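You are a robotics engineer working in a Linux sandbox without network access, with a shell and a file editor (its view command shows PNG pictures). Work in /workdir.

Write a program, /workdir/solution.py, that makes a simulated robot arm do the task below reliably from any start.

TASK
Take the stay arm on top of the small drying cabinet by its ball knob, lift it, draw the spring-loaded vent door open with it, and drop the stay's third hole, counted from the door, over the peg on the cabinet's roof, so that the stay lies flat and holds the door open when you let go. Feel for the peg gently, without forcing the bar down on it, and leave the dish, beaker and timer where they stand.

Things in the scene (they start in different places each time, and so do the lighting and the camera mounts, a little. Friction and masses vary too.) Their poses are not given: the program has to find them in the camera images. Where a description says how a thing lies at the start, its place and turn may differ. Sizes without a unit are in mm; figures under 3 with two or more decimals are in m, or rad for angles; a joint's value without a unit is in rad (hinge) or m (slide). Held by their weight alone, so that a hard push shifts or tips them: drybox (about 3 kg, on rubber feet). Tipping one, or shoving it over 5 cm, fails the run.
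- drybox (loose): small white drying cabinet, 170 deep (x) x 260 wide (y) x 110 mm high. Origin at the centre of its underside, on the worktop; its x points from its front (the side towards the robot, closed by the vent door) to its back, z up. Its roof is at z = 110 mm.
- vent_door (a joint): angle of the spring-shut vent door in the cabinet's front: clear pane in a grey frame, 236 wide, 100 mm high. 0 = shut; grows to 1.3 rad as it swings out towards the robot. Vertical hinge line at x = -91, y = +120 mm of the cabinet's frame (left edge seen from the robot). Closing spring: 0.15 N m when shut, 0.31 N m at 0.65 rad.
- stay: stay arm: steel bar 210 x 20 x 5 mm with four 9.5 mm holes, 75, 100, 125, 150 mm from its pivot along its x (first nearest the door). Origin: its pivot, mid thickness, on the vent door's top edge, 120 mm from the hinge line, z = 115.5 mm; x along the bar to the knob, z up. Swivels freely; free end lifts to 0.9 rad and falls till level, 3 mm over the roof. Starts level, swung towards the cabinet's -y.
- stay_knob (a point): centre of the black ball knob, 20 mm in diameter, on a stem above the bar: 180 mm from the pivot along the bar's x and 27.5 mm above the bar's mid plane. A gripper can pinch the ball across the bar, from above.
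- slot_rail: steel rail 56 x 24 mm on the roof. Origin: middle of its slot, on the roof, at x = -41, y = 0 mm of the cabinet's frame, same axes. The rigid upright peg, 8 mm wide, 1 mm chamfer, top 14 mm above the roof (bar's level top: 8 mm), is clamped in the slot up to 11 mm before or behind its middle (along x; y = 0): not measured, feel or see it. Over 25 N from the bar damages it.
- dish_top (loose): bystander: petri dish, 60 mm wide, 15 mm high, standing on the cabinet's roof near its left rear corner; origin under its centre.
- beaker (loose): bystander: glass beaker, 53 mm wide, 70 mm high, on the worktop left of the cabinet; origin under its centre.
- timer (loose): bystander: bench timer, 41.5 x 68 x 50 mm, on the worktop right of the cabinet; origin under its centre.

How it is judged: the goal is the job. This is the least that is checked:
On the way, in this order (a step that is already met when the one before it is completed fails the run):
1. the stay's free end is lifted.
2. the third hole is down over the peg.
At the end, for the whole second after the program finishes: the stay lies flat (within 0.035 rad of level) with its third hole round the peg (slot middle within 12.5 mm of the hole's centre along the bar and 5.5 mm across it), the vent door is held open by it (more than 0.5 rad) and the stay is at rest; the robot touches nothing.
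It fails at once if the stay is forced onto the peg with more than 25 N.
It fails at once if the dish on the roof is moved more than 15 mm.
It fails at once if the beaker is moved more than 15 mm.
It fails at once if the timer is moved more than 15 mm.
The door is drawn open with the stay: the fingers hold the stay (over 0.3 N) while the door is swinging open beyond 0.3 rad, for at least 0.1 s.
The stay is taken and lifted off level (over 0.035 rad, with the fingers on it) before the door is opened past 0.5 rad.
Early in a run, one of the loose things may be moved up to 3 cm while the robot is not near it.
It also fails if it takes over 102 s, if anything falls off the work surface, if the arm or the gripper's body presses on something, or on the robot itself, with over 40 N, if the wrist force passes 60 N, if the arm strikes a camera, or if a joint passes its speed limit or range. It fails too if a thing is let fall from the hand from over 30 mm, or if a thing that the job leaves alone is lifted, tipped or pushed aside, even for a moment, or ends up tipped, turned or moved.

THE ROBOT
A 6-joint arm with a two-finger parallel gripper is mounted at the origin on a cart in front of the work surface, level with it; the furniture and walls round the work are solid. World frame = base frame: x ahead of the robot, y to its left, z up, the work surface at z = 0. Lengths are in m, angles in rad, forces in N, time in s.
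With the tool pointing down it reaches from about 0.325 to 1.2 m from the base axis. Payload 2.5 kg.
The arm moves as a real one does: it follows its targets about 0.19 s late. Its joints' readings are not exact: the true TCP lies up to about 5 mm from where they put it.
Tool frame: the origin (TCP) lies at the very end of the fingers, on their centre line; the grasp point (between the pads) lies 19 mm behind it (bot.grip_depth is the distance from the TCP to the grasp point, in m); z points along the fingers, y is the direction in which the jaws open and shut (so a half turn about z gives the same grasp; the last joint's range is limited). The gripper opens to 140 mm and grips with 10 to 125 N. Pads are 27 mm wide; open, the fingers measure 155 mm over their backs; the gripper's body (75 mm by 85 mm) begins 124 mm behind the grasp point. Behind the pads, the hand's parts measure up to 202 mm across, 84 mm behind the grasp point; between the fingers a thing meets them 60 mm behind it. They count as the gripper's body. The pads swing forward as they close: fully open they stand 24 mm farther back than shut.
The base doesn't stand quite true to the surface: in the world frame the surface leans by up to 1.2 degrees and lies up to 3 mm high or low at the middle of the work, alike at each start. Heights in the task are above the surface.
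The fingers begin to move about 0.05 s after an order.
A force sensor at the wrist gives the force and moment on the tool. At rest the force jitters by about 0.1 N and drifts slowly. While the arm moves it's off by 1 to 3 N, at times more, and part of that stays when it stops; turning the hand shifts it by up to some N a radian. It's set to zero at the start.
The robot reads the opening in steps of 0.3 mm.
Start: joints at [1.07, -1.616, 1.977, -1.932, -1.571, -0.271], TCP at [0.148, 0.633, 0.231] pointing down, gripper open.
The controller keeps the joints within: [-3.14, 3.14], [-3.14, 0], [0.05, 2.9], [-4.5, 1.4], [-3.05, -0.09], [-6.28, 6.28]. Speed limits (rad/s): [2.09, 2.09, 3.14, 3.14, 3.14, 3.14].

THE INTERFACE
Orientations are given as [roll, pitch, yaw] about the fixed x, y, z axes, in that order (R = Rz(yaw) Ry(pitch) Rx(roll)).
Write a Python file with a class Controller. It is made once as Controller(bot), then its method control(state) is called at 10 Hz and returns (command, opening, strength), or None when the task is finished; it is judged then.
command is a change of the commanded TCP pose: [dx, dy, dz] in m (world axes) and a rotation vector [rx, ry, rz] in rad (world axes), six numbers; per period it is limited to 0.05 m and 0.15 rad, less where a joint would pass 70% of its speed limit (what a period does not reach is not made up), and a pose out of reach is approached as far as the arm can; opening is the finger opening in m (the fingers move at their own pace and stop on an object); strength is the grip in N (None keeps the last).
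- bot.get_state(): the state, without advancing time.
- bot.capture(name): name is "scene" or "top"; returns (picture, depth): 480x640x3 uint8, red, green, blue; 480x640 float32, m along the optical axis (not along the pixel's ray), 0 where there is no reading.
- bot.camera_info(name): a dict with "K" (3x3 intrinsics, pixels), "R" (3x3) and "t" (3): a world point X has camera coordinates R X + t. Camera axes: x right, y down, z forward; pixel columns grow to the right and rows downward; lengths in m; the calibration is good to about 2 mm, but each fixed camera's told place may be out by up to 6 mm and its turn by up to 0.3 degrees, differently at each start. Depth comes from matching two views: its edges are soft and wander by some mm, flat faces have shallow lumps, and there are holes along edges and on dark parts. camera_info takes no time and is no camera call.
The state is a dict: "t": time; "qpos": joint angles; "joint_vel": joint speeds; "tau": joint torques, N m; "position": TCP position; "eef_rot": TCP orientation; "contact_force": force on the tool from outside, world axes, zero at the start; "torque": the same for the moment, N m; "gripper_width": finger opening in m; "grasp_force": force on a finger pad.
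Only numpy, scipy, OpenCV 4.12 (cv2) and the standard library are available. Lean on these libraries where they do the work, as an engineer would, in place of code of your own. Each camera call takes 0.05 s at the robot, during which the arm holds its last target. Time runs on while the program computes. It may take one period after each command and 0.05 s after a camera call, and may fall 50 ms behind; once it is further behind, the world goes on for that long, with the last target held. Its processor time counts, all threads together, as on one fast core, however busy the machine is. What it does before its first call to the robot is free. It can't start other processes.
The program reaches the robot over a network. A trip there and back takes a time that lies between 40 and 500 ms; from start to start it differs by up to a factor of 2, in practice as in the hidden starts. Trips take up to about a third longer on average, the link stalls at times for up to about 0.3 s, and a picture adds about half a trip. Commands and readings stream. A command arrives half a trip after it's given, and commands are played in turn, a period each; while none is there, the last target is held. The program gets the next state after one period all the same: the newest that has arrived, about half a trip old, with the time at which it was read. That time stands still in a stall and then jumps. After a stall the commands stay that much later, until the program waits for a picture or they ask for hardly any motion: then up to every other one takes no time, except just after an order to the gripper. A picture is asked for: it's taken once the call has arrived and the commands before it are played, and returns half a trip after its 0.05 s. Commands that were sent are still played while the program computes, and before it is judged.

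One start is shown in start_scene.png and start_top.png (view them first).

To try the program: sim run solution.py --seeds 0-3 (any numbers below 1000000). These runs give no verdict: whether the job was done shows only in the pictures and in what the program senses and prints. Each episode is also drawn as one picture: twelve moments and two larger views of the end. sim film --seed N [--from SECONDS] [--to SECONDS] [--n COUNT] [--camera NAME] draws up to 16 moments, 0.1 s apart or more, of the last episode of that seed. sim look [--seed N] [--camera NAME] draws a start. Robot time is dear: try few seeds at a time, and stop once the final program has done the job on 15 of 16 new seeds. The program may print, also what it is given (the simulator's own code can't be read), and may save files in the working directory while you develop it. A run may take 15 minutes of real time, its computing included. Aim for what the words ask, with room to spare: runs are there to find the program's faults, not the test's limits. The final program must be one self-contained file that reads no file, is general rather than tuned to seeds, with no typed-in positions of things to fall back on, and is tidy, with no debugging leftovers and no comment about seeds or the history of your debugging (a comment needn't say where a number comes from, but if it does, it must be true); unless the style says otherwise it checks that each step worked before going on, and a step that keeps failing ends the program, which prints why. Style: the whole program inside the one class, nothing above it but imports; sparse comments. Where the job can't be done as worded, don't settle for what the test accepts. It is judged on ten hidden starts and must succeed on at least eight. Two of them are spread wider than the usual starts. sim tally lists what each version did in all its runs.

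View /workdir/start_scene.png

View /workdir/start_top.png

```bash
cd /workdir; ls -la; sim --help; sim run --help; sim look --help; sim film --help; python3 -c "import matplotlib; print(matplotlib.__version__)"; nproc
```

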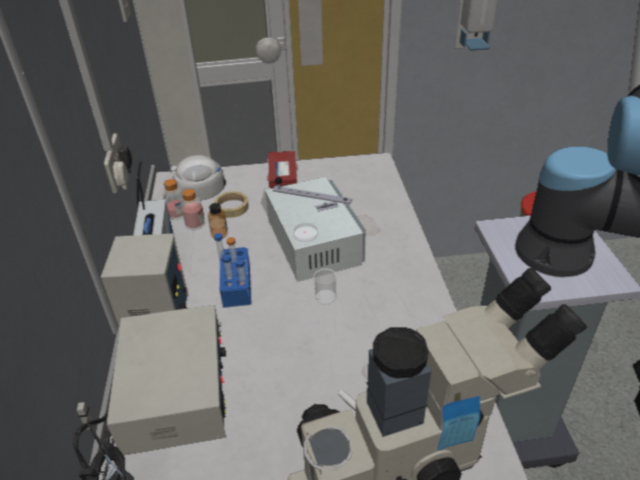

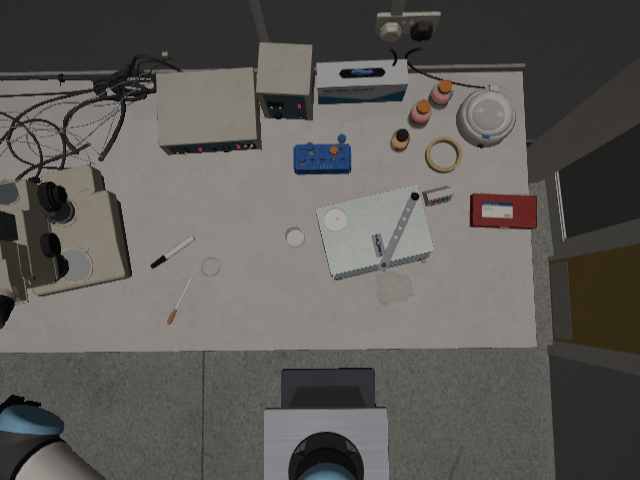

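```text
total 664
drwxr-xr-x  3 agent agent   4096 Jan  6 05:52 .
drwxr-xr-x 23 root  root    4096 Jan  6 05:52 ..
drwxr-xr-x  2 agent agent   4096 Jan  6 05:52 pics
-rw-r--r--  1 agent agent 335921 Jan  1  1970 start_scene.png
-rw-r--r--  1 agent agent 327613 Jan  1  1970 start_top.png
usage: sim [-h] {run,look,film,tally} ...

positional arguments:
  {run,look,film,tally}

options:
  -h, --help            show this help message and exit
usage: sim run [-h] [--seeds SEEDS] [--film] program

positional arguments:
  program

options:
  -h, --help     show this help message and exit
  --seeds SEEDS
  --film
usage: sim look [-h] [--seed SEED] [--camera CAMERA]

options:
  -h, --help       show this help message and exit
  --seed SEED
  --camera CAMERA
usage: sim film [-h] [--seed SEED] [--from START] [--to STOP] [--n N]
                [--camera CAMERA]

options:
  -h, --help       show this help message and exit
  --seed SEED
  --from START
  --to STOP
  --n N
  --camera CAMERA
4
Traceback (most recent call last):
  File "<string>", line 1, in <module>
    import matplotlib; print(matplotlib.__version__)
    ^^^^^^^^^^^^^^^^^
ModuleNotFoundError: No module named 'matplotlib'
```

```bash
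cd /workdir; mkdir -p data; cat > grab.py <<'E'
import numpy as np, time, pickle, os
class Controller:
    def __init__(s, bot):
        s.bot=bot
    def control(s, st):
        b=s.bot
        d={'st':st}
        for n in ('top','scene'):
            d[n]=[b.capture(n) for _ in range(3)]
            d[n+'_info']=b.camera_info(n)
        print(st, b.get_state()['t'], b.grip_depth, d['top_info'], d['scene_info'], [a for a in dir(b) if a[0]!='_'])
        i=0
        while os.path.exists(f'/workdir/data/g{i}.pkl'): i+=1
        pickle.dump(d,open(f'/workdir/data/g{i}.pkl','wb'))
        return None
E
sim run grab.py --seeds 0-5; ls data pics
```

```text
seed 0: ran (3.66 s)
  peaks (forces smoothed over 0.04 s; joint_speed as a share of its limit): {'wrist_N': 0.05, 'joint_speed': 0.0}
  printed:
    {'t': 0.0, 'qpos': array([ 1.06998764, -1.61630661,  1.97742342, -1.93189532, -1.57079835,
           -0.27103193]), 'joint_vel': array([ 2.16622959e-03, -1.17798368e-03, -4.02716090e-03, -1.03646812e-03,
           -3.36267483e-03, -6.52947075e-05]), 'tau': array([ 3.65912382e-01, -4.01648768e+01, -4.46533056e+01, -4.26267547e+00,
            3.36378554e-02,  4.92527580e-03]), 'position': array([0.14806658, 0.63291039, 0.23120187]), 'eef_rot': array([-3.14158983e+00,  1.77110643e-05,  1.34101957e+00]), 'contact_force': array([0., 0., 0.]), 'torque': array([-7.90844104e-05, -1.11274292e-03,  6.73109765e-04]), 'grasp_force': 0.0, 'gripper_width': 0.139988} 2.225 0.0188 {'K': array([[547.22694894,   0.        , 324.50714518],
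           [  0.        , 547.22694894, 244.06734469],
           [  0.        ,   0.        ,   1.        ]]), 'R': array([[ 0.00262792, -0.99998028,  0.00570342],
           [-0.99266913, -0.0032978 , -0.12081858],
           [ 0.12083501, -0.00534411, -0.99265822]]), 't': array([-0.00384261,  0.57885994,  1.35262377])} {'K': array([[571.14110587,   0.        , 326.92735977],
           [  0.        , 571.14110587, 233.48696214],
           [  0.        ,   0.        ,   1.        ]]), 'R': array([[-0.98725877,  0.15719113, -0.02471979],
           [ 0.11714648,  0.61286154, -0.78145853],
           [-0.10768854, -0.77439763, -0.62346731]]), 't': array([0.53588198, 0.0365541 , 1.44321707])} ['Unreachable', 'camera_info', 'capture', 'get_state', 'grip_depth']
seed 1: ran (4.13 s)
  peaks (forces smoothed over 0.04 s; joint_speed as a share of its limit): {'wrist_N': 0.05, 'joint_speed': 0.0}
  printed:
    {'t': 0.0, 'qpos': array([ 1.07000247, -1.61629301,  1.97740273, -1.93191009, -1.57079416,
           -0.27099269]), 'joint_vel': array([-0.00045432,  0.00066932, -0.00346824,  0.00038298,  0.00392949,
            0.00324123]), 'tau': array([ 3.68608045e-01, -4.01811775e+01, -4.46471532e+01, -4.26082940e+00,
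            4.73743587e-02,  1.15289151e-02]), 'position': array([0.14806434, 0.63292878, 0.23120866]), 'eef_rot': array([-3.14159165e+00, -4.47083436e-06,  1.34099517e+00]), 'contact_force': array([0., 0., 0.]), 'torque': array([0.01289732, 0.00859772, 0.00485985]), 'grasp_force': 0.0, 'gripper_width': 0.139988} 2.65 0.0188 {'K': array([[547.22694894,   0.        , 324.50714518],
           [  0.        , 547.22694894, 244.06734469],
           [  0.        ,   0.        ,   1.        ]]), 'R': array([[-0.01929853, -0.99977717,  0.00855444],
           [-0.9951595 ,  0.01838338, -0.0965382 ],
           [ 0.09635942, -0.01037608, -0.99529252]]), 't': array([-0.00952633,  0.54504878,  1.36191931])} {'K': array([[571.14110587,   0.        , 326.92735977],
           [  0.        , 571.14110587, 233.48696214],
           [  0.        ,   0.        ,   1.        ]]), 'R': array([[-0.9931451 ,  0.11642258, -0.01042123],
           [ 0.08173797,  0.6279926 , -0.77391485],
           [-0.0835567 , -0.76946155, -0.63320391]]), 't': array([0.58156489, 0.0274738 , 1.44820901])} ['Unreachable', 'camera_info', 'capture', 'get_state', 'grip_depth']
seed 2: ran (3.91 s)
  peaks (forces smoothed over 0.04 s; joint_speed as a share of its limit): {'wrist_N': 0.05, 'joint_speed': 0.0}
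  printed:
    {'t': 0.0, 'qpos': array([ 1.07002244, -1.6162925 ,  1.97741227, -1.9318967 , -1.5708103 ,
           -0.27098079]), 'joint_vel': array([-0.00092689, -0.00169667,  0.00217759,  0.00190797,  0.00209329,
           -0.00285175]), 'tau': array([ 3.65957038e-01, -4.01921350e+01, -4.46537914e+01, -4.26292328e+00,
            3.47658066e-02, -9.00137951e-03]), 'position': array([0.14805192, 0.63292003, 0.23120049]), 'eef_rot': array([3.14158438e+00, 2.24244999e-05, 1.34100323e+00]), 'contact_force': array([0., 0., 0.]), 'torque': array([-0.00019799,  0.0018737 ,  0.00141294]), 'grasp_force': 0.0, 'gripper_width': 0.139988} 2.4667 0.0188 {'K': array([[547.22694894,   0.        , 324.50714518],
           [  0.        , 547.22694894, 244.06734469],
           [  0.        ,   0.        ,   1.        ]]), 'R': array([[-2.92650245e-02, -9.99568597e-01, -2.48569254e-03],
           [-9.92645977e-01,  2.93543935e-02, -1.17440554e-01],
           [ 1.17462856e-01, -9.69487983e-04, -9.93076803e-01]]), 't': array([0.00236992, 0.56326087, 1.38039958])} {'K': array([[571.14110587,   0.        , 326.92735977],
           [  0.        , 571.14110587, 233.48696214],
           [  0.        ,   0.        ,   1.        ]]), 'R': array([[-0.992751  ,  0.12013139, -0.00372826],
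           [ 0.07884952,  0.62756429, -0.7745617 ],
           [-0.09070945, -0.76924087, -0.63248737]]), 't': array([0.55268592, 0.04841355, 1.43972555])} ['Unreachable', 'camera_info', 'capture', 'get_state', 'grip_depth']
seed 3: ran (4.13 s)
  peaks (forces smoothed over 0.04 s; joint_speed as a share of its limit): {'wrist_N': 0.05, 'joint_speed': 0.0}
  printed:
    {'t': 0.0, 'qpos': array([ 1.07000805, -1.61629517,  1.97739746, -1.93189839, -1.57077419,
           -0.27100051]), 'joint_vel': array([-0.00155096,  0.0018947 ,  0.00018249,  0.00266231, -0.00095152,
           -0.00196184]), 'tau': array([ 3.55552872e-01, -4.02105446e+01, -4.46565919e+01, -4.24897715e+00,
            4.06317678e-02, -1.82970100e-03]), 'position': array([0.14805384, 0.63293186, 0.23121206]), 'eef_rot': array([-3.14157127e+00, -5.71112993e-06,  1.34100856e+00]), 'contact_force': array([0., 0., 0.]), 'torque': array([-0.01015335,  0.00159029,  0.00774015]), 'grasp_force': 0.0, 'gripper_width': 0.139988} 2.7083 0.0188 {'K': array([[547.22694894,   0.        , 324.50714518],
           [  0.        , 547.22694894, 244.06734469],
           [  0.        ,   0.        ,   1.        ]]), 'R': array([[-1.24522660e-02, -9.99922463e-01, -9.05337190e-05],
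           [-9.94510298e-01,  1.23942744e-02, -1.03902112e-01],
           [ 1.03895178e-01, -1.20378002e-03, -9.94587524e-01]]), 't': array([-0.0080072 ,  0.55902375,  1.38142869])} {'K': array([[571.14110587,   0.        , 326.92735977],
           [  0.        , 571.14110587, 233.48696214],
           [  0.        ,   0.        ,   1.        ]]), 'R': array([[-0.992948  ,  0.11832355,  0.00733507],
           [ 0.06868671,  0.62462836, -0.77789559],
           [-0.09662506, -0.77190605, -0.62835074]]), 't': array([0.55217202, 0.05679534, 1.45512738])} ['Unreachable', 'camera_info', 'capture', 'get_state', 'grip_depth']
seed 4: ran (4.02 s)
  peaks (forces smoothed over 0.04 s; joint_speed as a share of its limit): {'wrist_N': 0.05, 'joint_speed': 0.0}
  printed:
    {'t': 0.0, 'qpos': array([ 1.07000597, -1.61629239,  1.97740808, -1.9318865 , -1.57079106,
           -0.27100152]), 'joint_vel': array([-0.00014292,  0.00089866, -0.00131011, -0.00115083, -0.00195195,
            0.00083613]), 'tau': array([ 3.63789152e-01, -4.02017799e+01, -4.46566476e+01, -4.25799370e+00,
            2.36487863e-02, -6.84946612e-03]), 'position': array([0.14805563, 0.63291976, 0.23120194]), 'eef_rot': array([-3.14158075e+00,  2.31885674e-05,  1.34100749e+00]), 'contact_force': array([0., 0., 0.]), 'torque': array([ 0.00180113, -0.0033687 ,  0.01576387]), 'grasp_force': 0.0, 'gripper_width': 0.139988} 2.575 0.0188 {'K': array([[547.22694894,   0.        , 324.50714518],
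           [  0.        , 547.22694894, 244.06734469],
           [  0.        ,   0.        ,   1.        ]]), 'R': array([[-0.03232765, -0.99944912,  0.00750863],
           [-0.99175684,  0.03114507, -0.1242914 ],
           [ 0.12398908, -0.01146478, -0.99221735]]), 't': array([-0.00342414,  0.58429286,  1.3425522 ])} {'K': array([[571.14110587,   0.        , 326.92735977],
           [  0.        , 571.14110587, 233.48696214],
           [  0.        ,   0.        ,   1.        ]]), 'R': array([[-0.99314873,  0.11685078, -0.00122312],
           [ 0.07469943,  0.62677352, -0.77561263],
           [-0.08986432, -0.77039006, -0.63120801]]), 't': array([0.56649005, 0.04935464, 1.46814568])} ['Unreachable', 'camera_info', 'capture', 'get_state', 'grip_depth']
seed 5: ran (4.64 s)
  peaks (forces smoothed over 0.04 s; joint_speed as a share of its limit): {'wrist_N': 0.05, 'joint_speed': 0.0}
  printed:
    {'t': 0.0, 'qpos': array([ 1.07000917, -1.61630812,  1.97740423, -1.93192101, -1.57078825,
           -0.27102016]), 'joint_vel': array([ 0.00130097,  0.00400068, -0.00207973, -0.00284158,  0.00096504,
           -0.00012488]), 'tau': array([ 3.65018737e-01, -4.02245630e+01, -4.46690985e+01, -4.25226424e+00,
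            2.03124234e-02,  5.74025934e-03]), 'position': array([0.14805935, 0.63293284, 0.23121845]), 'eef_rot': array([-3.14159252e+00, -2.96927939e-05,  1.34102933e+00]), 'contact_force': array([0., 0., 0.]), 'torque': array([-0.01517101, -0.00533581, -0.0012943 ]), 'grasp_force': 0.0, 'gripper_width': 0.139988} 3.15 0.0188 {'K': array([[547.22694894,   0.        , 324.50714518],
           [  0.        , 547.22694894, 244.06734469],
           [  0.        ,   0.        ,   1.        ]]), 'R': array([[-0.02024479, -0.99978111,  0.00528058],
           [-0.99128807,  0.01938472, -0.13027735],
           [ 0.13014647, -0.00787202, -0.99146353]]), 't': array([-0.00630841,  0.5698855 ,  1.37339378])} {'K': array([[571.14110587,   0.        , 326.92735977],
           [  0.        , 571.14110587, 233.48696214],
           [  0.        ,   0.        ,   1.        ]]), 'R': array([[-0.99358223,  0.11171738, -0.01770814],
           [ 0.08232403,  0.60685998, -0.79053382],
           [-0.07757   , -0.78691816, -0.61216232]]), 't': array([0.58142427, 0.05933631, 1.44867768])} ['Unreachable', 'camera_info', 'capture', 'get_state', 'grip_depth']
6 run
data:
g0.pkl
g1.pkl
g2.pkl
g3.pkl
g4.pkl
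g5.pkl

pics:
```

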